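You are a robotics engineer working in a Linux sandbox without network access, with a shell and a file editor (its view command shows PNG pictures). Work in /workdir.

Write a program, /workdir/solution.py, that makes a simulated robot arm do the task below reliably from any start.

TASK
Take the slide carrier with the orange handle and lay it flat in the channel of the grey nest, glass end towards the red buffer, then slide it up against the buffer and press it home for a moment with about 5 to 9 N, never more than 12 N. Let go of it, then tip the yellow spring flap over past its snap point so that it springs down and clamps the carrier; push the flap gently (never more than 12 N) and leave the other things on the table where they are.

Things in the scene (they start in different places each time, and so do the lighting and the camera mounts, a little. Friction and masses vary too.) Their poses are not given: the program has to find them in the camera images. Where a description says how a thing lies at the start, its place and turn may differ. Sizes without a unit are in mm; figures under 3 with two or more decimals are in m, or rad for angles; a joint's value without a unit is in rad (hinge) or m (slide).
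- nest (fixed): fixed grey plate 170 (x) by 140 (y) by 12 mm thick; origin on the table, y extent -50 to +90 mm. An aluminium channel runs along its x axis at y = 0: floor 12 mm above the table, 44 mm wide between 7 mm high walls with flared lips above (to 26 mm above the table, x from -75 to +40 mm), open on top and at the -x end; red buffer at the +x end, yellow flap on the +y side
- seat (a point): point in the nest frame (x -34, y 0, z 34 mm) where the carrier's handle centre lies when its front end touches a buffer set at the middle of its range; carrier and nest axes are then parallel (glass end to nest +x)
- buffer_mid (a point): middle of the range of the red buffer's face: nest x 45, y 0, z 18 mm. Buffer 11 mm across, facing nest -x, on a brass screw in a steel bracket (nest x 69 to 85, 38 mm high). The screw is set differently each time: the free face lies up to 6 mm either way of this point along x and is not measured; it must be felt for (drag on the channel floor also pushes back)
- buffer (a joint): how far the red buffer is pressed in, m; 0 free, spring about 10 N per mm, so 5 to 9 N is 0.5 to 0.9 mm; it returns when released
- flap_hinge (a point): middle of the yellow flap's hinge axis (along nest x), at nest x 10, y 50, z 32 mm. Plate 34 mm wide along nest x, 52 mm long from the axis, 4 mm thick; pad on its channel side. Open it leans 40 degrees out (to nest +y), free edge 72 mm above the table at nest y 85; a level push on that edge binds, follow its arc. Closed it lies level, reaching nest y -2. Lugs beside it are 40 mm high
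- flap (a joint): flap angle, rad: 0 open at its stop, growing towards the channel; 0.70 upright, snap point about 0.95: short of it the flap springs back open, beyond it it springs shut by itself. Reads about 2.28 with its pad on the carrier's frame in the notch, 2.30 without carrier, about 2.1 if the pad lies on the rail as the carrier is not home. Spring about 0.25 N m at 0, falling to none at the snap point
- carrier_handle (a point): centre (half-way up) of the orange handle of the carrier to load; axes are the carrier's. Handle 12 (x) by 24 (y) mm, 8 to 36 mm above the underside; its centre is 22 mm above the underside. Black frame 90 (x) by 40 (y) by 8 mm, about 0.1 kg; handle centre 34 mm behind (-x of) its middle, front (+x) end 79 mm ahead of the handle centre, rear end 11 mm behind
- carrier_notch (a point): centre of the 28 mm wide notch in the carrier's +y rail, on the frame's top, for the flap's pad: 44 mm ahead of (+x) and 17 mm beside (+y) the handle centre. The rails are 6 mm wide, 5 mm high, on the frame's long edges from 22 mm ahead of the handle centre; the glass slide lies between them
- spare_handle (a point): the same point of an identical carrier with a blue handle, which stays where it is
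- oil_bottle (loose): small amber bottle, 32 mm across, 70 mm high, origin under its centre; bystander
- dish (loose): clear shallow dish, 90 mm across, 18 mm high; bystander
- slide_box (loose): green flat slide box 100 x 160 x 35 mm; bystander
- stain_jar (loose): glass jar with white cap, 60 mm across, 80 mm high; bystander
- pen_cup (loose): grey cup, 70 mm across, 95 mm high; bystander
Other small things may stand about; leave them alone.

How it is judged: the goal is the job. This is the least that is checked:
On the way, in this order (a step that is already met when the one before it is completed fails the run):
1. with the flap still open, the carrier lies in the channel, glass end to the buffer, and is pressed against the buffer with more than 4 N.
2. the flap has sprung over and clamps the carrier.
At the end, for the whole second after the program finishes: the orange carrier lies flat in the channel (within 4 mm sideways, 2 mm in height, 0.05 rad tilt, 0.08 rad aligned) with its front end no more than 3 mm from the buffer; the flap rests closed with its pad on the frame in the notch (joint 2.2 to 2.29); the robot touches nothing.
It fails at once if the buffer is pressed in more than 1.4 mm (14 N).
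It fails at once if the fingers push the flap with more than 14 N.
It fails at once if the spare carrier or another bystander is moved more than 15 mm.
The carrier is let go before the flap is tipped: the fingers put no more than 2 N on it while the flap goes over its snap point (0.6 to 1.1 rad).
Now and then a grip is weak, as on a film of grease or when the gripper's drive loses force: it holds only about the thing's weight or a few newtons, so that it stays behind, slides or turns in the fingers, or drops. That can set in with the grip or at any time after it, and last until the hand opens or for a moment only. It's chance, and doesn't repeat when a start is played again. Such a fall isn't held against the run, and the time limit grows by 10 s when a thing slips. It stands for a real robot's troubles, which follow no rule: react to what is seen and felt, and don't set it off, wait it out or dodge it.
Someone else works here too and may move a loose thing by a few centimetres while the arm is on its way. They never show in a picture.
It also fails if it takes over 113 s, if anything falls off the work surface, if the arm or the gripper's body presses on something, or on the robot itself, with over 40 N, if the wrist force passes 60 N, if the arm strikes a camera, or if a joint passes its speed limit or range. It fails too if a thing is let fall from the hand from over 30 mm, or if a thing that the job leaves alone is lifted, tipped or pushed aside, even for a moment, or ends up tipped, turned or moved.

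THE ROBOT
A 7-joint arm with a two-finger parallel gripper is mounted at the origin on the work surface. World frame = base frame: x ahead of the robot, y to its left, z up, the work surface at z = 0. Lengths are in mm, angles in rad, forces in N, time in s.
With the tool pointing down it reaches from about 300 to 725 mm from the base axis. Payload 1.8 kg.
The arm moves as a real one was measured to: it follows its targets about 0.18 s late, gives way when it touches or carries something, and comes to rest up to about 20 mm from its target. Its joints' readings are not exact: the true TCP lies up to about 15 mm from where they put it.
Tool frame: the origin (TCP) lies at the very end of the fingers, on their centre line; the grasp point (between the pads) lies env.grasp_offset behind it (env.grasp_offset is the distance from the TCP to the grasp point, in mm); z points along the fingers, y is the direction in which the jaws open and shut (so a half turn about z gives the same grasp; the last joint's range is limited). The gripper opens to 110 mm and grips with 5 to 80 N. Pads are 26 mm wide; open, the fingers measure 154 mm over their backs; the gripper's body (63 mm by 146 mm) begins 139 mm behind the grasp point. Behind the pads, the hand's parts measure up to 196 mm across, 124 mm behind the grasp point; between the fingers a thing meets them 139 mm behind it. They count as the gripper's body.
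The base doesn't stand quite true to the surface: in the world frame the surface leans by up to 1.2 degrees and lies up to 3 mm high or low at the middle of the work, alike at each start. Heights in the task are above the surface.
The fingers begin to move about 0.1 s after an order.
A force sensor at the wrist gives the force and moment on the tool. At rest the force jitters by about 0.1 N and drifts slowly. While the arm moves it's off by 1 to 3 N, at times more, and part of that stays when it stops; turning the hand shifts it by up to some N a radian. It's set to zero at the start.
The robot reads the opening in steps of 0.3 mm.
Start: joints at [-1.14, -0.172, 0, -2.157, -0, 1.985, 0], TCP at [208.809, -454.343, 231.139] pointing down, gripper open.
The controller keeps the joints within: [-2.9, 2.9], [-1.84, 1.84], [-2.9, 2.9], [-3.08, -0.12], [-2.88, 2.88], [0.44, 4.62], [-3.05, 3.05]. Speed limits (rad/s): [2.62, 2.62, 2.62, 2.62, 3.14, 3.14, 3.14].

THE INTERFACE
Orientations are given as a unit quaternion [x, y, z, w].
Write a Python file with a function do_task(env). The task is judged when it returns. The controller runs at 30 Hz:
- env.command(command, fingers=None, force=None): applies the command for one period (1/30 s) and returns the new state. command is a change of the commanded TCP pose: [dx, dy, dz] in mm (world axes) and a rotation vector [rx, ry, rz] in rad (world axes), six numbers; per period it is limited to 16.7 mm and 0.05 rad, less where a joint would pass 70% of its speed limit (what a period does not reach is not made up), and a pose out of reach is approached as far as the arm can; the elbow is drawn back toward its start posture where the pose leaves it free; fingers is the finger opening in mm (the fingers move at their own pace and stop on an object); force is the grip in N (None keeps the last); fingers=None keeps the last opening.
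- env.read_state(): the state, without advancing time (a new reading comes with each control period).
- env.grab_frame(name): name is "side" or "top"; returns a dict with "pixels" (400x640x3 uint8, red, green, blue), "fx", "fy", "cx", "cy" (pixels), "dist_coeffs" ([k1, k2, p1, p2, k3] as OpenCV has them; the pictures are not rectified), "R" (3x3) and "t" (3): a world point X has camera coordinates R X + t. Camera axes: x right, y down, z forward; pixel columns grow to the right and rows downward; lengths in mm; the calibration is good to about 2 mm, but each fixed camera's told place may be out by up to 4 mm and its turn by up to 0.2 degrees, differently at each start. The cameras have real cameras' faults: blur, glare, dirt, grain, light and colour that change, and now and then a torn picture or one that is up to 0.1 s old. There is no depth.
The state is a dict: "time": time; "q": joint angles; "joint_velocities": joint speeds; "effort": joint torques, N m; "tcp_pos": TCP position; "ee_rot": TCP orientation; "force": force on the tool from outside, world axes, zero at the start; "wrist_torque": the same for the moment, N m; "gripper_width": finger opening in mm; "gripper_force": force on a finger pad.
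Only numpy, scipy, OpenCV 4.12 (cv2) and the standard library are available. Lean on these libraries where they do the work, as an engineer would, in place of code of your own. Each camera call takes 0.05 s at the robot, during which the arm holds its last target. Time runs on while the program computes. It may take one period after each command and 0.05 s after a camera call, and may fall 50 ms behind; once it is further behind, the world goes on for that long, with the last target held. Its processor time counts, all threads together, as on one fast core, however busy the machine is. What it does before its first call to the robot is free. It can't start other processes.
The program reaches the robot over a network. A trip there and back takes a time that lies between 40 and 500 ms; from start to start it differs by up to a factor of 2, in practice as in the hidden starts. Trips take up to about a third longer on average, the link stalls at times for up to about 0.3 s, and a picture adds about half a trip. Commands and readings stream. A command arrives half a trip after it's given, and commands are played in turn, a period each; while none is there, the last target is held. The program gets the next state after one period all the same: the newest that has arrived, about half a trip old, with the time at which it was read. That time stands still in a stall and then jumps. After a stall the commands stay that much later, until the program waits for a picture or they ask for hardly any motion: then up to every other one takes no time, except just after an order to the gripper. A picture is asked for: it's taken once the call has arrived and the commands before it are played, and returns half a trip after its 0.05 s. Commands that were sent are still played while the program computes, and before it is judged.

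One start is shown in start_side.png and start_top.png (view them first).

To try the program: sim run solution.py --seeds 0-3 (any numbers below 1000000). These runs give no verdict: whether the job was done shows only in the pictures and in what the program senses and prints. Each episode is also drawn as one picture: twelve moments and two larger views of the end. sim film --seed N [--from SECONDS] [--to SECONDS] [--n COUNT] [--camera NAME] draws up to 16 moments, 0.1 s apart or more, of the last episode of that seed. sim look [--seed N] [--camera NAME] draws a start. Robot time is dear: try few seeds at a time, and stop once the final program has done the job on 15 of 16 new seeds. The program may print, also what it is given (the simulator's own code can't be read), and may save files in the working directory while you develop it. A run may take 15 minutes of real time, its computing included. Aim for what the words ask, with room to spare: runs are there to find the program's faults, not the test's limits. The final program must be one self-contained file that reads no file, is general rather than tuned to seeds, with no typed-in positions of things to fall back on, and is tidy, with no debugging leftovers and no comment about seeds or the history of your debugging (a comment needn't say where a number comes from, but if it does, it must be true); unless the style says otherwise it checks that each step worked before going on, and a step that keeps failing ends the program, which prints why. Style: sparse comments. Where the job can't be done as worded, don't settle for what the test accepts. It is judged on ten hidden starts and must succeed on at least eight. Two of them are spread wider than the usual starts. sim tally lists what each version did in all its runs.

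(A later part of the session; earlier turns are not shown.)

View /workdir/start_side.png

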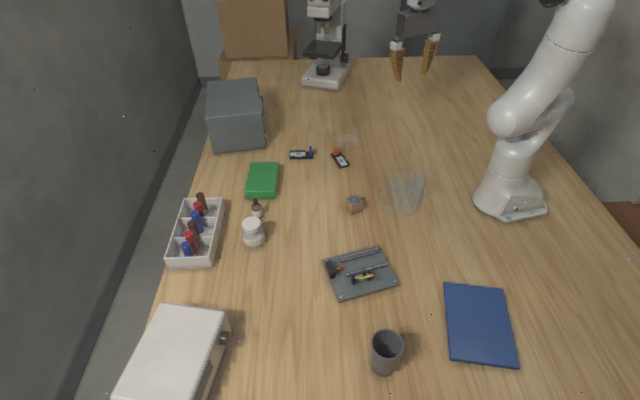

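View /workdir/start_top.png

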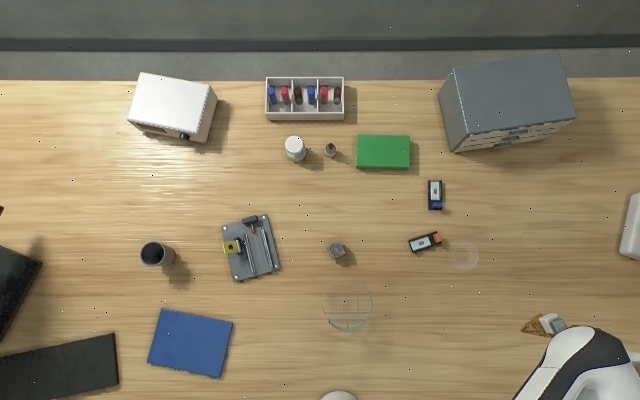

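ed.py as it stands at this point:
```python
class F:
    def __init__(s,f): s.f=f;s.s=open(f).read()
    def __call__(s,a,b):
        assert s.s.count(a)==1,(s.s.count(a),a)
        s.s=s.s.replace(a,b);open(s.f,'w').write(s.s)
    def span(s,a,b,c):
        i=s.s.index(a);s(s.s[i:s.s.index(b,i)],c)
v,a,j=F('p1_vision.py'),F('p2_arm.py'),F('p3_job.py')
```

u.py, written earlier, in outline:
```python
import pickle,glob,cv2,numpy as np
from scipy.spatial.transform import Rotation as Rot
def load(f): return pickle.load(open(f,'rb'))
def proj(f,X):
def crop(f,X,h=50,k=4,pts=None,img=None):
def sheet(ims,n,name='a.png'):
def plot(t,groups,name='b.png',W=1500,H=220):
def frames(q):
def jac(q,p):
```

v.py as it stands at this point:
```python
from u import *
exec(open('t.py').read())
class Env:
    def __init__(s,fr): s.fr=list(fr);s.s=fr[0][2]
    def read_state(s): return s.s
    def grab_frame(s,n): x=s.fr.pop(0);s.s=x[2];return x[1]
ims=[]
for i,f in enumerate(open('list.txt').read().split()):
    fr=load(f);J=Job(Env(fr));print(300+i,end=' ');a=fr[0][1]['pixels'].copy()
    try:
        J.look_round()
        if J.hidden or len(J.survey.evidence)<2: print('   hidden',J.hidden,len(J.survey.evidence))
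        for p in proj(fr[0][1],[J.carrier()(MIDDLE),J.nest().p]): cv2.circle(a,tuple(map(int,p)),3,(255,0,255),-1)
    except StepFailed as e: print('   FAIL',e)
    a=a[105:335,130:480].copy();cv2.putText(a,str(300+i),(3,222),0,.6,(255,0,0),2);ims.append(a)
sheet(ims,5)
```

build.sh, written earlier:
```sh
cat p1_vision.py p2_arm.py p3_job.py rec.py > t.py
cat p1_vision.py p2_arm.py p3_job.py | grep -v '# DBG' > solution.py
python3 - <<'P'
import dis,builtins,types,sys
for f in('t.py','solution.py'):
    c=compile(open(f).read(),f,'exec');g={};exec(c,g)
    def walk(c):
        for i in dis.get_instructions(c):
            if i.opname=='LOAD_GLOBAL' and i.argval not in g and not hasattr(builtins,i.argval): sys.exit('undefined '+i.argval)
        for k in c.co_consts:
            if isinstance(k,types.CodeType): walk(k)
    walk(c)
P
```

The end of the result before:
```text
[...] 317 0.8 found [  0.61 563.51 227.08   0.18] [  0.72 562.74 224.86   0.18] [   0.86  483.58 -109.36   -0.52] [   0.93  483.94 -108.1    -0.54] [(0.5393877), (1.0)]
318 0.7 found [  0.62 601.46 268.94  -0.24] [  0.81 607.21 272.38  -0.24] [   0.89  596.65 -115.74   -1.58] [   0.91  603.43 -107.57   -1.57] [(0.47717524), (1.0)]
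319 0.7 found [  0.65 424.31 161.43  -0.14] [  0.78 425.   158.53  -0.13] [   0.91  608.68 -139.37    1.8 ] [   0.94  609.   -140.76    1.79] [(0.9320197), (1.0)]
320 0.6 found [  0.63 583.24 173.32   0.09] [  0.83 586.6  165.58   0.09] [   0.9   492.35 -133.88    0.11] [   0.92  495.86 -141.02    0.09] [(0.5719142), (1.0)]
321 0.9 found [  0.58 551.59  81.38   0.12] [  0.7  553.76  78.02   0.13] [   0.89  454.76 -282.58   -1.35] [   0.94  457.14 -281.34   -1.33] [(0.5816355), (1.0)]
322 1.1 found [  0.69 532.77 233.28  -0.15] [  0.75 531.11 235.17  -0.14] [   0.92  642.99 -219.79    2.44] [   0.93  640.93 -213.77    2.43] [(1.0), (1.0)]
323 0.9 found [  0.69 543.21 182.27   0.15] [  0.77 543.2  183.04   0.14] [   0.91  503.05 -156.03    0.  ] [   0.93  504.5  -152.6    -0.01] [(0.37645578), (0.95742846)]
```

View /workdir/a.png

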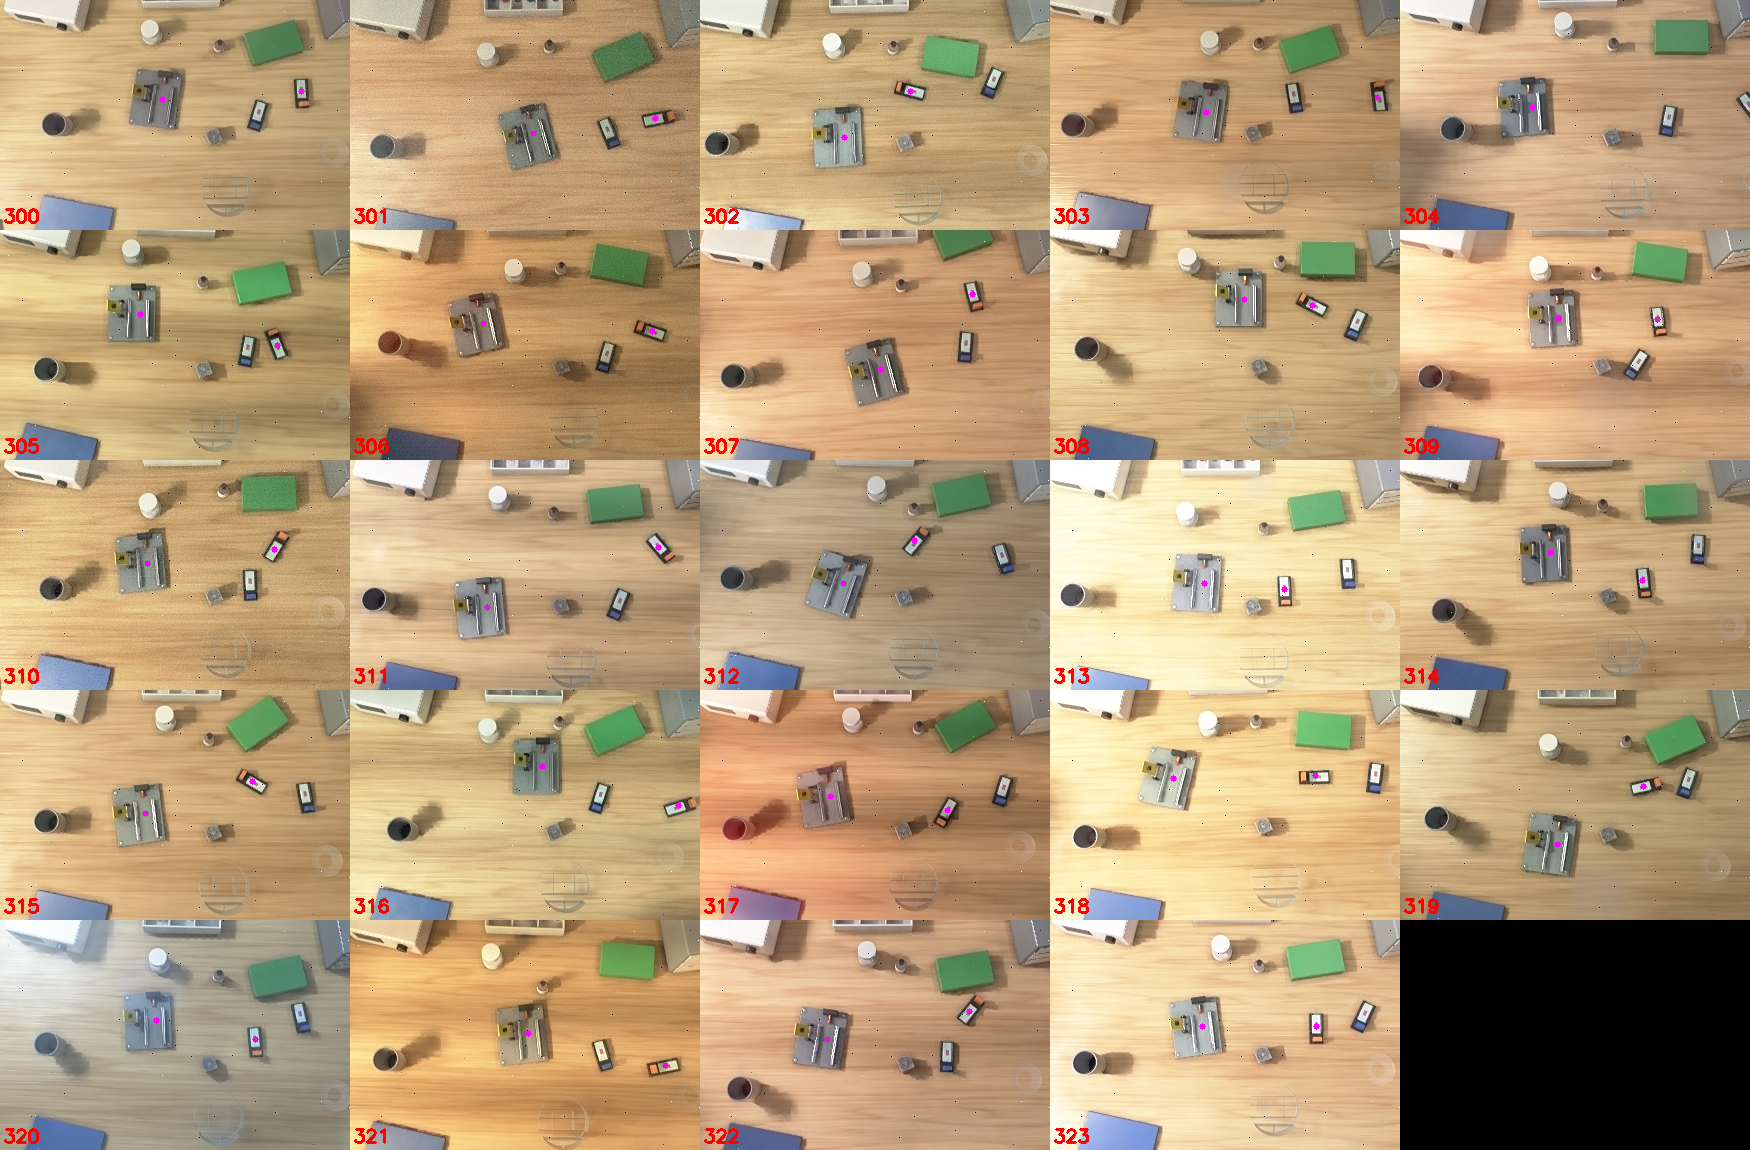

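```bash
cd /workdir; sim run t.py --seeds 203; sim run t.py --seeds 318
```

```text
seed 203: ran (67.76 s, 4.2 s of it while the program computed)
  peaks (forces smoothed over 0.04 s; joint_speed as a share of its limit): {'wrist_N': 7.5, 'joint_speed': 0.37}; upsets: ['carrier was moved 23 mm at 6.6 s']
  printed:
    0.9 found [  0.69 644.94 194.1   -0.17] [  0.79 643.57 186.18  -0.17] [  0.87 631.1  -25.41   2.79] [  0.24 631.17 -38.78   2.44] [np.float32(1.0), np.float32(1.0)]
    9.6 hand 0.86 [ 6.98 -8.98] 2.26
    12.6 carrier 0.82 [-11.04  20.22   0.01]
    19.7 touch True [-0.2   0.87 33.49]
    21.6 hand 0.87 [ 0.04 -1.55] -0.38
    25.2 grip [-2.23  0.03 12.8 ] 9.86 30.0 [-0.03  0.11 -0.17]
    32.5 hand 0.74 [0.63 1.48] 0.91
    32.5 held 0.91 [ 0.4  -1.65] 2.72
    37.7 down [-49.98   1.    11.39] [-0.88  0.02  4.02]
    42.5 play 3.87 [-1.77 11.25 -3.38  1.71] [ 2.15 11.45  2.9   6.2 ]
    42.5 bedded [-50.02   1.87  11.36] [ 0.3  -0.37  0.35] [-1.46 -0.59  3.96]
    43.2 channel 0.88 -49.51 1.11 -0.0
    48.6 buffer [-30.94   0.22  26.58] [-2.78  0.03  1.1 ]
    50.9 pressed [-29.94  -0.03  26.68] [-7.19  0.18  1.52] 7.28 4.46 21
    54.0 seat -35.94
    54.6 channel 0.86 -35.91 0.57 -0.0
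    Pressed home with 7.3 N; handle felt at nest x -35.9, seen at -35.9.
    62.9 flap force 5.9
    66.1 flap 2.28 0.86 0.22
    Flap tipped with at most 5.9 N; seen at 2.28 rad.
    Done: the carrier is home and clamped.
    66.1 errors [ 0.45  0.17  0.76 -1.35  0.06 -1.03 -0.08  0.15 -1.02  0.19] 15
    d/run_197564390.pkl t=66.2
seed 203 drawn, picture: /workdir/pics/film_68_203.png
1 run
seed 318: ran (58.78 s, 3.02 s of it while the program computed)
  peaks (forces smoothed over 0.04 s; joint_speed as a share of its limit): {'wrist_N': 7.12, 'joint_speed': 0.38}
  printed:
    0.7 found [  0.62 601.46 268.94  -0.24] [  0.81 607.21 272.38  -0.24] [   0.89  596.65 -115.74   -1.58] [   0.91  603.43 -107.57   -1.57] [np.float32(0.47717524), np.float32(1.0)]
    7.2 carrier 0.92 [-0.   -0.68  0.  ]
    7.2 hand 0.88 [  4.   -10.22] 2.06
    11.6 touch True [-0.12  0.13 34.68]
    13.0 carrier 0.64 [ 3.61 -0.75 -0.46]
    13.0 hand 0.85 [ 1.58 -0.88] -1.39
    18.4 grip [-3.28  0.44 12.15] 10.14 30.0 [ 0.08 -0.28 -0.03]
    25.9 hand 0.83 [-0.33  1.54] 0.97
    25.9 held 0.93 [-0.62 -2.23] 3.41
    30.6 down [-50.42   1.46  13.79] [-0.76 -0.2   3.61]
    35.3 play 4.57 [-1.66 13.56 -3.68  1.6 ] [ 2.94 14.05  2.13  6.39]
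    35.3 bedded [-50.72   2.66  13.72] [ 0.29 -0.31 -0.01] [-1.56 -0.76  4.66]
    35.8 channel 0.9 -50.0 0.92 0.0
    41.0 buffer [-29.62   0.23  27.  ] [-2.86  0.01  1.05]
    43.1 pressed [-28.6    0.09  27.12] [-7.06  0.26  1.71] 7.19 4.97 21
    46.3 seat -34.6
    46.8 channel 0.9 -34.32 -0.37 0.0
    Pressed home with 7.2 N; handle felt at nest x -34.6, seen at -34.3.
    54.5 flap force 5.44
    57.2 flap 2.24 0.91 0.24
    Flap tipped with at most 5.4 N; seen at 2.24 rad.
    Done: the carrier is home and clamped.
    57.2 errors [ 0.3   0.61  0.59 -1.39  0.28 -0.49  0.01 -0.08 -0.85 -0.27] 12
    d/run_198061768.pkl t=57.3
seed 318 drawn, picture: /workdir/pics/film_69_318.png
1 run
```

```bash
cd /workdir; python3 - <<'E'
from ed import *
j("""            picture = self.picture("side")
            if (self.hidden or self.sight_carrier(picture) < 10) and met:
""","""            picture, seen_clear = self.picture("side"), self.carrier
            if (self.hidden or self.sight_carrier(picture) < 10) and met:
                self.carrier = seen_clear  # the fingers may now hide much of it
""")
E
sh build.sh && sim run solution.py --seeds 400-407 | grep -v drawn
```

```text
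seed 400: ran (88.98 s, 6.07 s of it while the program computed)
  peaks (forces smoothed over 0.04 s; joint_speed as a share of its limit): {'wrist_N': 7.23, 'joint_speed': 0.29}
  printed:
    Trying again: the carrier slipped out of the fingers
    Trying again: the carrier slipped out of the fingers
    Pressed home with 7.3 N; handle felt at nest x -35.3, seen at -35.1.
    Flap tipped with at most 5.8 N; seen at 2.24 rad.
    Done: the carrier is home and clamped.
seed 401: ran (56.57 s, 3.12 s of it while the program computed)
  peaks (forces smoothed over 0.04 s; joint_speed as a share of its limit): {'wrist_N': 7.3, 'joint_speed': 0.23}; upsets: ['carrier was moved 19 mm at 4.2 s']
  printed:
    Pressed home with 7.1 N; handle felt at nest x -29.9, seen at -29.6.
    Flap tipped with at most 6.0 N; seen at 2.22 rad.
    Done: the carrier is home and clamped.
seed 402: ran (56.82 s, 2.93 s of it while the program computed)
  peaks (forces smoothed over 0.04 s; joint_speed as a share of its limit): {'wrist_N': 7.29, 'joint_speed': 0.24}; upsets: ['carrier was moved 20 mm at 4.0 s']
  printed:
    Pressed home with 7.0 N; handle felt at nest x -28.5, seen at -29.5.
    Flap tipped with at most 5.4 N; seen at 2.28 rad.
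    Done: the carrier is home and clamped.
seed 403: ran (56.45 s, 2.98 s of it while the program computed)
  peaks (forces smoothed over 0.04 s; joint_speed as a share of its limit): {'wrist_N': 7.22, 'joint_speed': 0.55}; upsets: ['carrier was moved 28 mm at 4.8 s']
  printed:
    Pressed home with 7.1 N; handle felt at nest x -32.6, seen at -33.4.
    Flap tipped with at most 5.8 N; seen at 2.26 rad.
    Done: the carrier is home and clamped.
seed 404: ran (53.21 s, 3.01 s of it while the program computed)
  peaks (forces smoothed over 0.04 s; joint_speed as a share of its limit): {'wrist_N': 7.48, 'joint_speed': 0.22}; upsets: ['carrier was moved 27 mm at 4.3 s']
  printed:
    Pressed home with 7.5 N; handle felt at nest x -33.6, seen at -34.7.
    Flap tipped with at most 6.3 N; seen at 2.22 rad.
    Done: the carrier is home and clamped.
seed 405: ran (53.64 s, 3.12 s of it while the program computed)
  peaks (forces smoothed over 0.04 s; joint_speed as a share of its limit): {'wrist_N': 7.47, 'joint_speed': 0.24}
  printed:
    Pressed home with 7.2 N; handle felt at nest x -31.9, seen at -33.0.
    Flap tipped with at most 5.9 N; seen at 2.22 rad.
    Done: the carrier is home and clamped.
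seed 406: ran (53.06 s, 2.95 s of it while the program computed)
  peaks (forces smoothed over 0.04 s; joint_speed as a share of its limit): {'wrist_N': 7.64, 'joint_speed': 0.33}
  printed:
    Pressed home with 7.2 N; handle felt at nest x -28.0, seen at -28.9.
    Flap tipped with at most 5.5 N; seen at 2.26 rad.
    Done: the carrier is home and clamped.
seed 407: ran (53.73 s, 2.99 s of it while the program computed)
  peaks (forces smoothed over 0.04 s; joint_speed as a share of its limit): {'wrist_N': 7.38, 'joint_speed': 0.24}
  printed:
    Pressed home with 7.3 N; handle felt at nest x -38.0, seen at -38.4.
    Flap tipped with at most 5.6 N; seen at 2.20 rad.
    Done: the carrier is home and clamped.
8 run
```

```bash
cd /workdir; sim run solution.py --seeds 408-415 | grep -v drawn; sim tally | tail -9; cat > v.py <<'E'
from u import *
ims=[]
for s in range(400,416):
    a=cv2.imread(glob.glob('pics/film_*_%d.png'%s)[0])[675:,600:]
    h=cv2.cvtColor(a,cv2.COLOR_BGR2HSV);m=cv2.blur(cv2.inRange(h,(22,130,60),(35,255,255)).astype(np.float32),(11,11));m[:190]=0
    x,y=cv2.minMaxLoc(m)[3];c=cv2.resize(cv2.getRectSubPix(a,(90,70),(x+5,y)),None,fx=5,fy=5,interpolation=cv2.INTER_CUBIC)
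    cv2.putText(c,str(s),(5,20),0,.7,(255,255,255),2);ims.append(c[...,::-1])
sheet(ims,4)
E
python3 v.py; cp pics/film_*_400.png b.png
```

View /workdir/a.png

View /workdir/b.png

```text
seed 408: ran (59.65 s, 3.02 s of it while the program computed)
  peaks (forces smoothed over 0.04 s; joint_speed as a share of its limit): {'wrist_N': 7.64, 'joint_speed': 0.26}; upsets: ['carrier was moved 26 mm at 4.4 s']
  printed:
    Pressed home with 7.2 N; handle felt at nest x -33.9, seen at -34.7.
    Flap tipped with at most 5.6 N; seen at 2.22 rad.
    Done: the carrier is home and clamped.
seed 409: ran (51.19 s, 2.93 s of it while the program computed)
  peaks (forces smoothed over 0.04 s; joint_speed as a share of its limit): {'wrist_N': 7.39, 'joint_speed': 0.38}
  printed:
    Pressed home with 7.1 N; handle felt at nest x -37.3, seen at -37.8.
    Flap tipped with at most 5.9 N; seen at 2.24 rad.
    Done: the carrier is home and clamped.
seed 410: ran (80.8 s, 4.49 s of it while the program computed)
  peaks (forces smoothed over 0.04 s; joint_speed as a share of its limit): {'wrist_N': 7.53, 'joint_speed': 0.31}
  printed:
    Trying again: the carrier slipped out of the fingers
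    Pressed home with 7.2 N; handle felt at nest x -36.6, seen at -35.7.
    Flap tipped with at most 5.6 N; seen at 2.26 rad.
    Done: the carrier is home and clamped.
seed 411: ran (60.08 s, 3.14 s of it while the program computed)
  peaks (forces smoothed over 0.04 s; joint_speed as a share of its limit): {'wrist_N': 7.58, 'joint_speed': 0.31}; upsets: ['carrier was moved 29 mm at 5.7 s']
  printed:
    Pressed home with 7.3 N; handle felt at nest x -28.8, seen at -29.1.
    Flap tipped with at most 5.8 N; seen at 2.22 rad.
    Done: the carrier is home and clamped.
seed 412: ran (54.69 s, 3.12 s of it while the program computed)
  peaks (forces smoothed over 0.04 s; joint_speed as a share of its limit): {'wrist_N': 7.64, 'joint_speed': 0.43}
  printed:
    Pressed home with 7.5 N; handle felt at nest x -31.9, seen at -33.1.
    Flap tipped with at most 5.9 N; seen at 2.26 rad.
    Done: the carrier is home and clamped.
seed 413: ran (60.49 s, 2.97 s of it while the program computed)
  peaks (forces smoothed over 0.04 s; joint_speed as a share of its limit): {'wrist_N': 7.48, 'joint_speed': 0.41}; upsets: ['carrier was moved 29 mm at 4.7 s']
  printed:
    Pressed home with 7.1 N; handle felt at nest x -27.8, seen at -27.9.
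    Flap tipped with at most 5.8 N; seen at 2.22 rad.
    Done: the carrier is home and clamped.
seed 414: ran (56.89 s, 3.02 s of it while the program computed)
  peaks (forces smoothed over 0.04 s; joint_speed as a share of its limit): {'wrist_N': 7.49, 'joint_speed': 0.24}
  printed:
    Pressed home with 7.3 N; handle felt at nest x -34.1, seen at -35.4.
    Flap tipped with at most 5.5 N; seen at 2.26 rad.
    Done: the carrier is home and clamped.
seed 415: ran (60.8 s, 2.97 s of it while the program computed)
  peaks (forces smoothed over 0.04 s; joint_speed as a share of its limit): {'wrist_N': 7.56, 'joint_speed': 0.28}
  printed:
    Pressed home with 7.1 N; handle felt at nest x -28.5, seen at -29.7.
    Flap tipped with at most 5.7 N; seen at 2.24 rad.
    Done: the carrier is home and clamped.
8 run
version 7, t.py: 5 runs, on seeds 4-8; peak wrist force 8 N, highest fall 0 mm, largest shift of a thing to be left alone 0 mm
version 8, ti.py: 4 runs, on seeds 0-2,5; peak wrist force 8 N, highest fall 60 mm, largest shift of a thing to be left alone 0 mm
version 9, ti.py: 3 runs, on seeds 2,9-10; peak wrist force 8 N, highest fall 76 mm, largest shift of a thing to be left alone 0 mm
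version 10, solution.py: 10 runs, on seeds 100-109; peak wrist force 8 N, highest fall 0 mm, largest shift of a thing to be left alone 2 mm
version 11, ti.py: 1 runs, on seeds 108; peak wrist force 5 N, highest fall 0 mm, largest shift of a thing to be left alone 0 mm
version 12, solution.py: 6 runs, on seeds 108,200-204; peak wrist force 8 N, highest fall 0 mm, largest shift of a thing to be left alone 0 mm
version 13, cap.py: 25 runs, on seeds 203,300-323; peak wrist force 0 N, highest fall 0 mm, largest shift of a thing to be left alone 0 mm
version 14, t.py: 2 runs, on seeds 203,318; peak wrist force 8 N, highest fall 0 mm, largest shift of a thing to be left alone 0 mm
version 15, solution.py as it stands: 16 runs, on seeds 400-415; peak wrist force 8 N, highest fall 52 mm, largest shift of a thing to be left alone 0 mm
```

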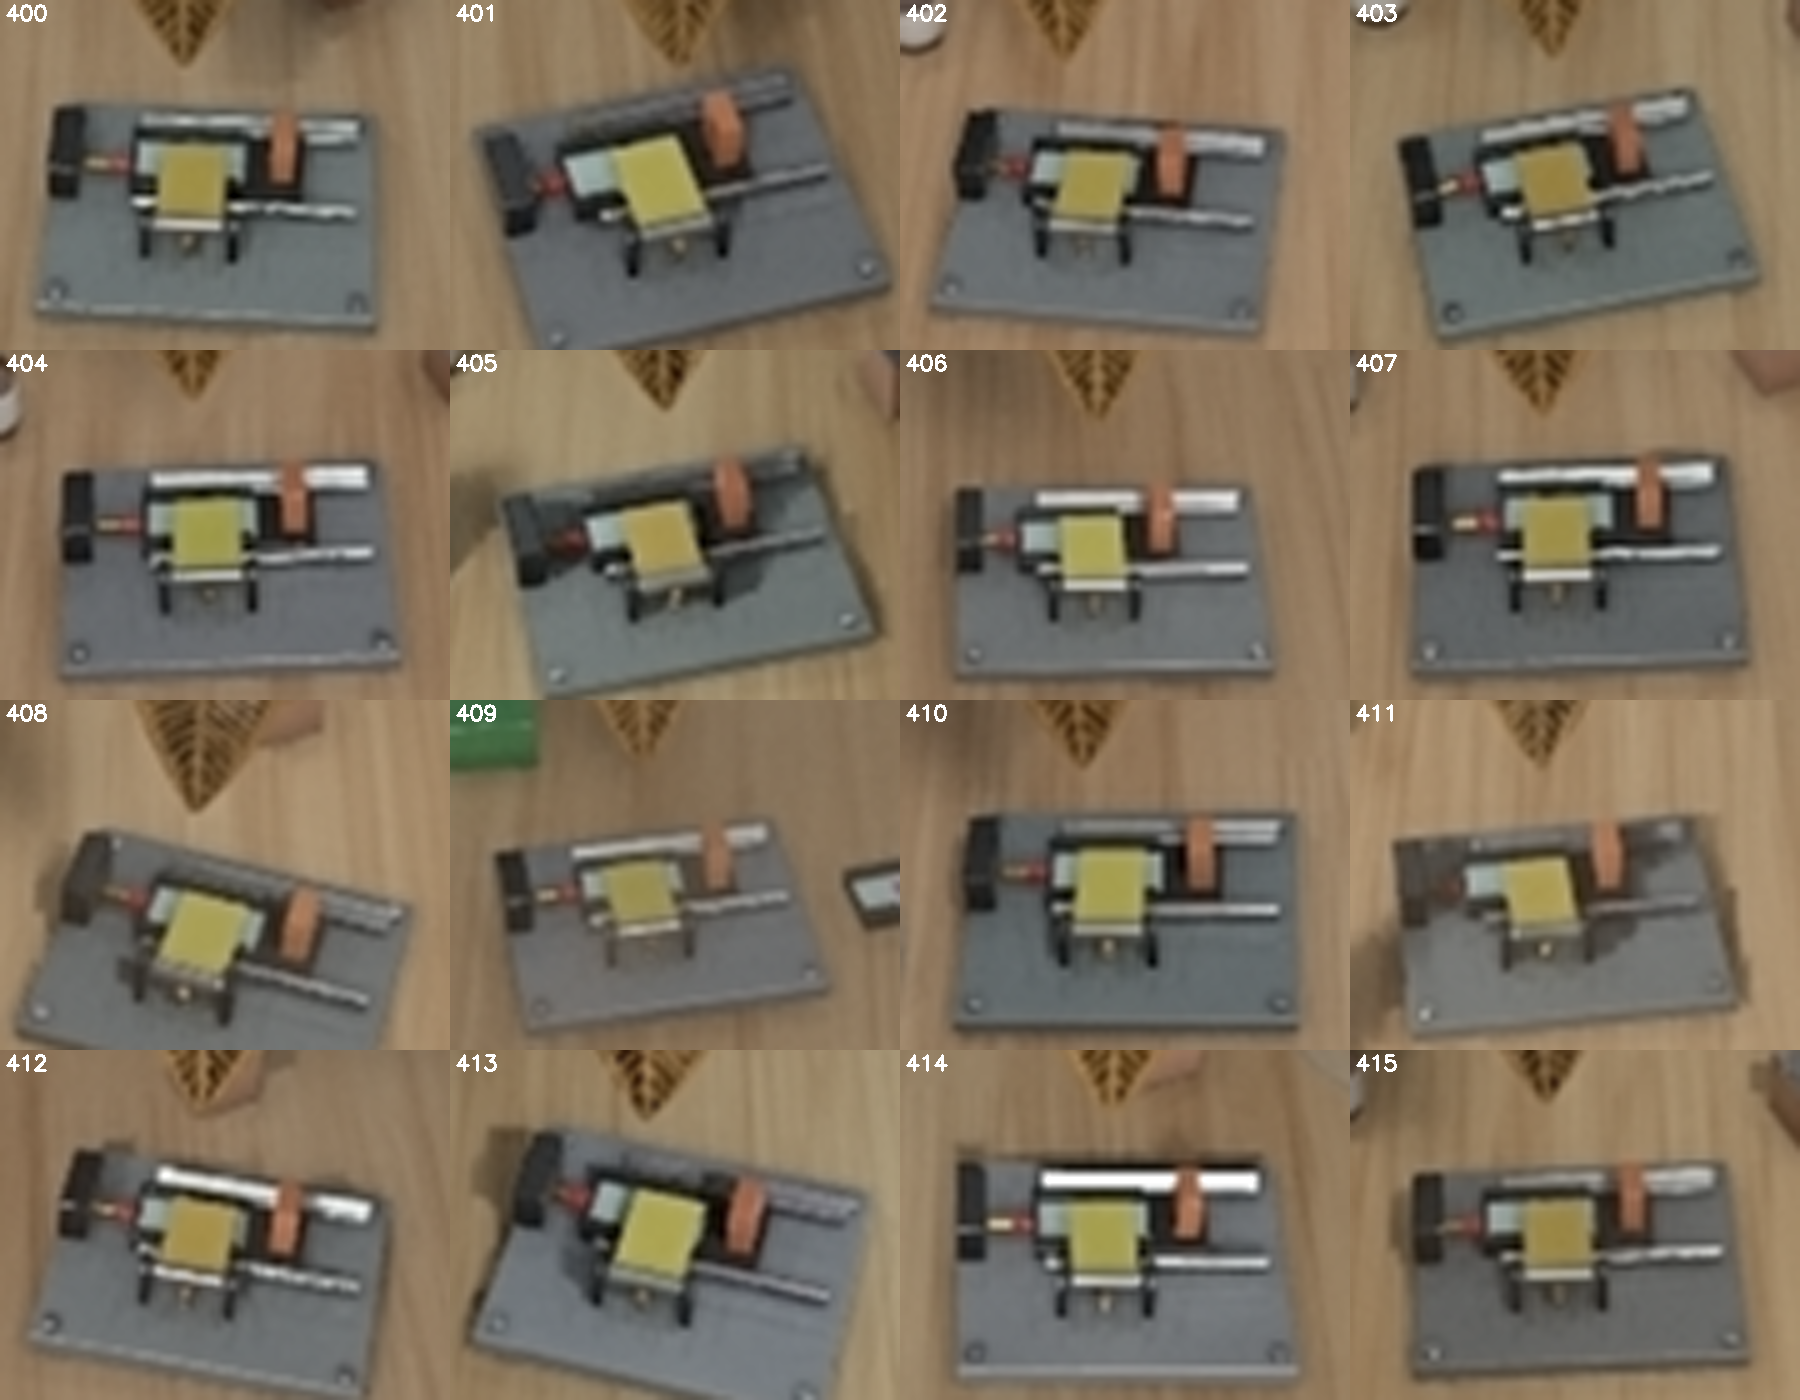

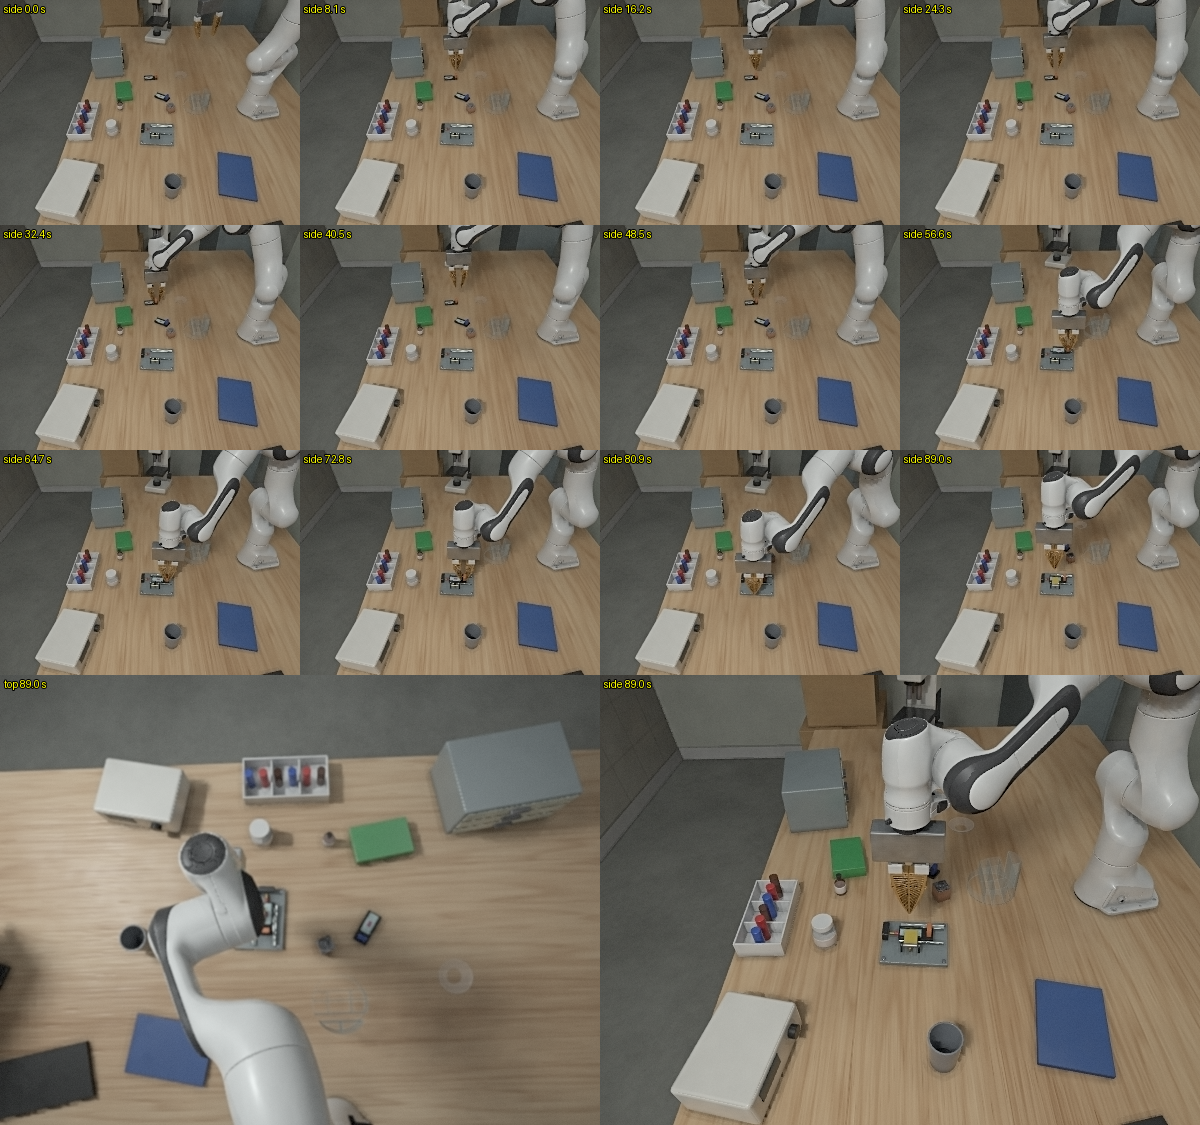

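```bash
cd /workdir; cp $(sim film --seed 410 --from 15.5 --to 23 --n 16 --camera side | grep -o '/work.*png') a.png; cp $(sim film --seed 400 --from 32.6 --to 36.4 --n 12 --camera side | grep -o '/work.*png') b.png; grep -nE 'DBG|dbg|seed|open\(|pickle' solution.py; wc -l solution.py; grep -n '#' solution.py | grep -v -- '----'
```

View /workdir/a.png

View /workdir/b.png

```text
1024 solution.py
66:UNFRAMED = 12  # the layer of the gripper's body, whose top the wrist may hide
130:SHADOW = 0.65  # share of a brightness difference that is put down to shadow
147:        # cv2.projectPoints always works out Jacobians too, which is too slow for whole maps.
447:        self.skew = np.zeros(6)  # from the true hand to its reading
448:        self.direction = np.zeros(7)  # the way each joint was last sent
452:        self.lag = 14  # periods from a command to its effect being read
578:MIDDLE = (40, 0, 8)  # of the carrier, as the cameras see it
601:        self.hidden = False  # the carrier, from the side camera
602:        self.nest = self.carrier = None  # functions giving their poses
603:        self.held = None  # the carrier in the hand's frame
604:        self.seat = None  # nest x of the handle when home
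605:        self.empty = None  # the side view without the hand in it
651:        # A second thing seen by both cameras shows the table's lean; the spare will do.
687:        # An amber finger in front of the spare's handle passes for orange, so nearness counts too.
714:        if abs(twist) > 0.045:  # flat pads allow no such turn: the glass end droops
718:        # Lower and nearer look alike; only what is too much for a sideways error is a slip.
766:        if pose.R[2, 2] > 0.98 and pose(MIDDLE)[2] < MIDDLE[2] + 3.5:  # on the table
768:        elif pose.R[2, 2] > 0.993:  # level, on top of something
837:        if self.hidden:  # swing aside, so that the top camera sees whether it was moved
860:                self.carrier = seen_clear  # the fingers may now hide much of it
873:        handle = self.carrier() * Pose(-2 * EX)  # closing jaws must never drive it into the buffer
948:            # With one pad loaded, the gripper reports half the force on it.
958:        # Unload slowly, or the buffer throws the carrier back.
```

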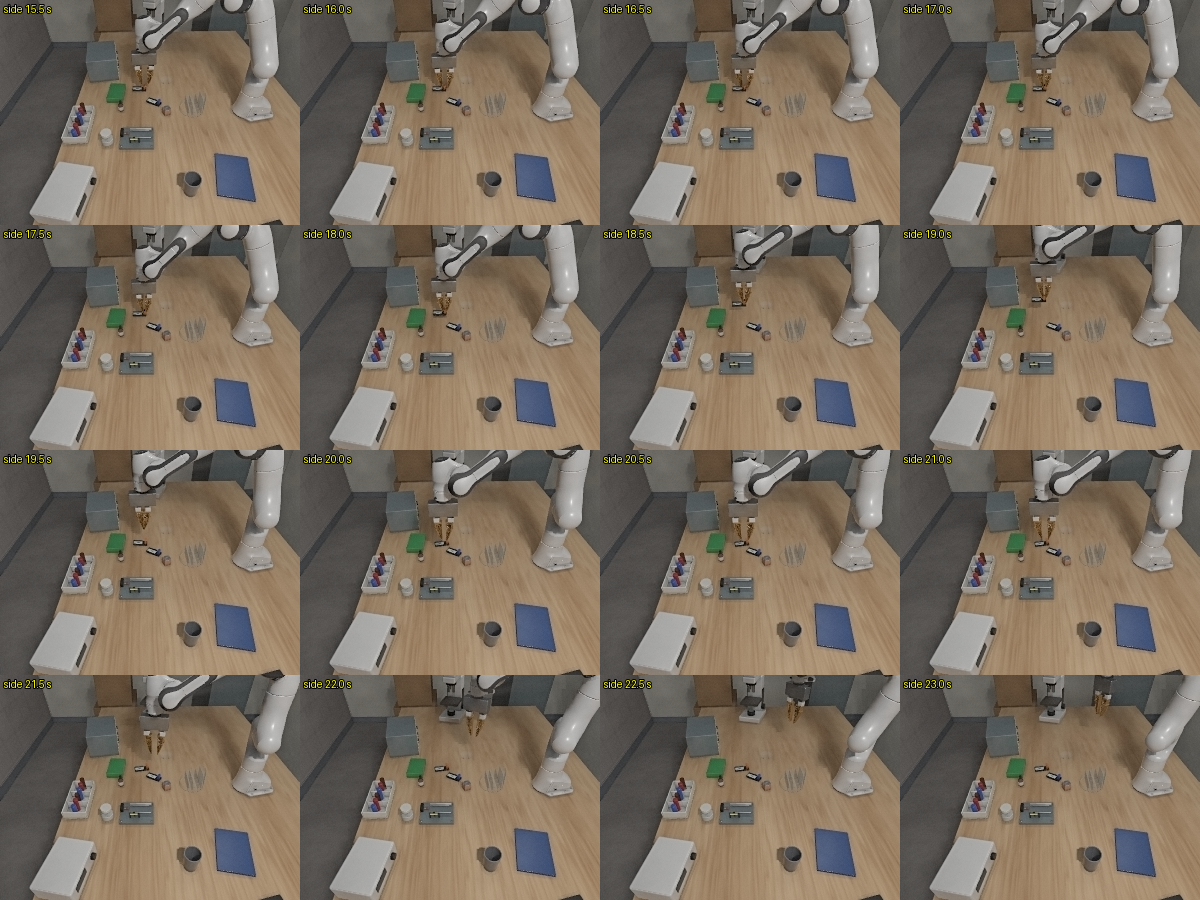

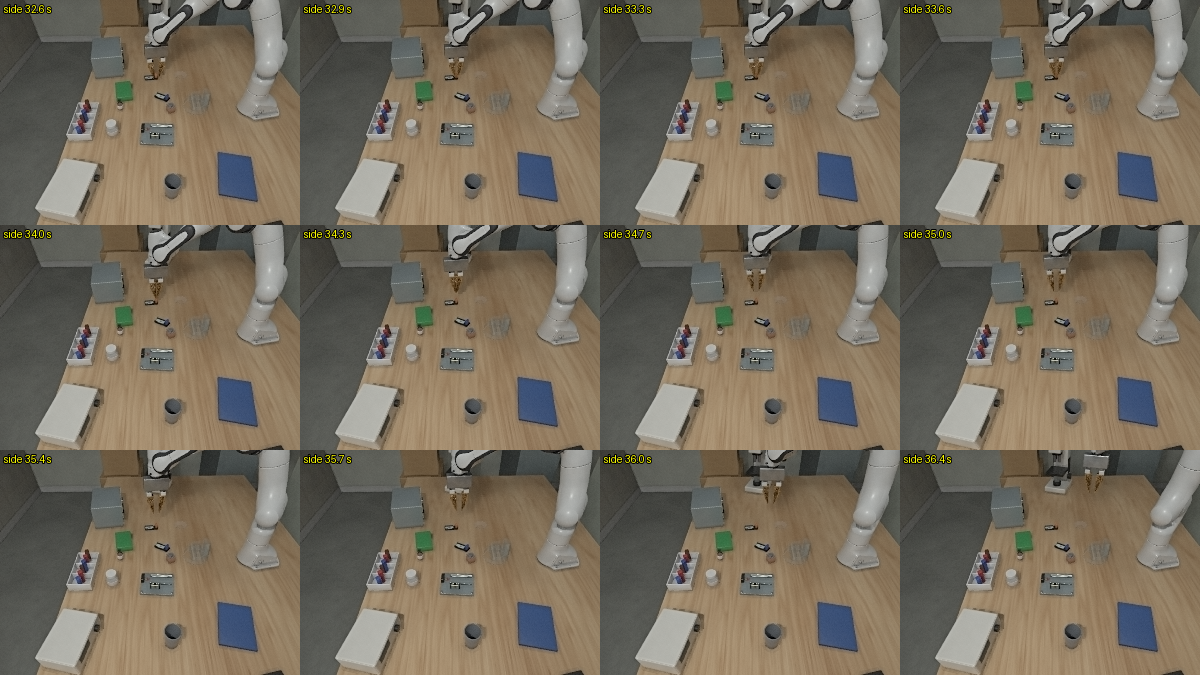

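```bash
cd /workdir; cp solution.py /tmp/tested.py; sed -i '/cv2.projectPoints always/d' solution.py p1_vision.py; python3 -c "
import ast;print(ast.dump(ast.parse(open('solution.py').read()))==ast.dump(ast.parse(open('/tmp/tested.py').read())))"; sim tally | tail -2; mkdir dev; for f in *.py *.txt *.sh a.png b.png c.png d; do [ $f = solution.py ] || mv $f dev/; done; ls
```

```text
True
version 15, solution.py: 16 runs, on seeds 400-415; peak wrist force 8 N, highest fall 52 mm, largest shift of a thing to be left alone 0 mm
The program as it stands hasn't run.
dev
pics
solution.py
start_side.png
start_top.png
```

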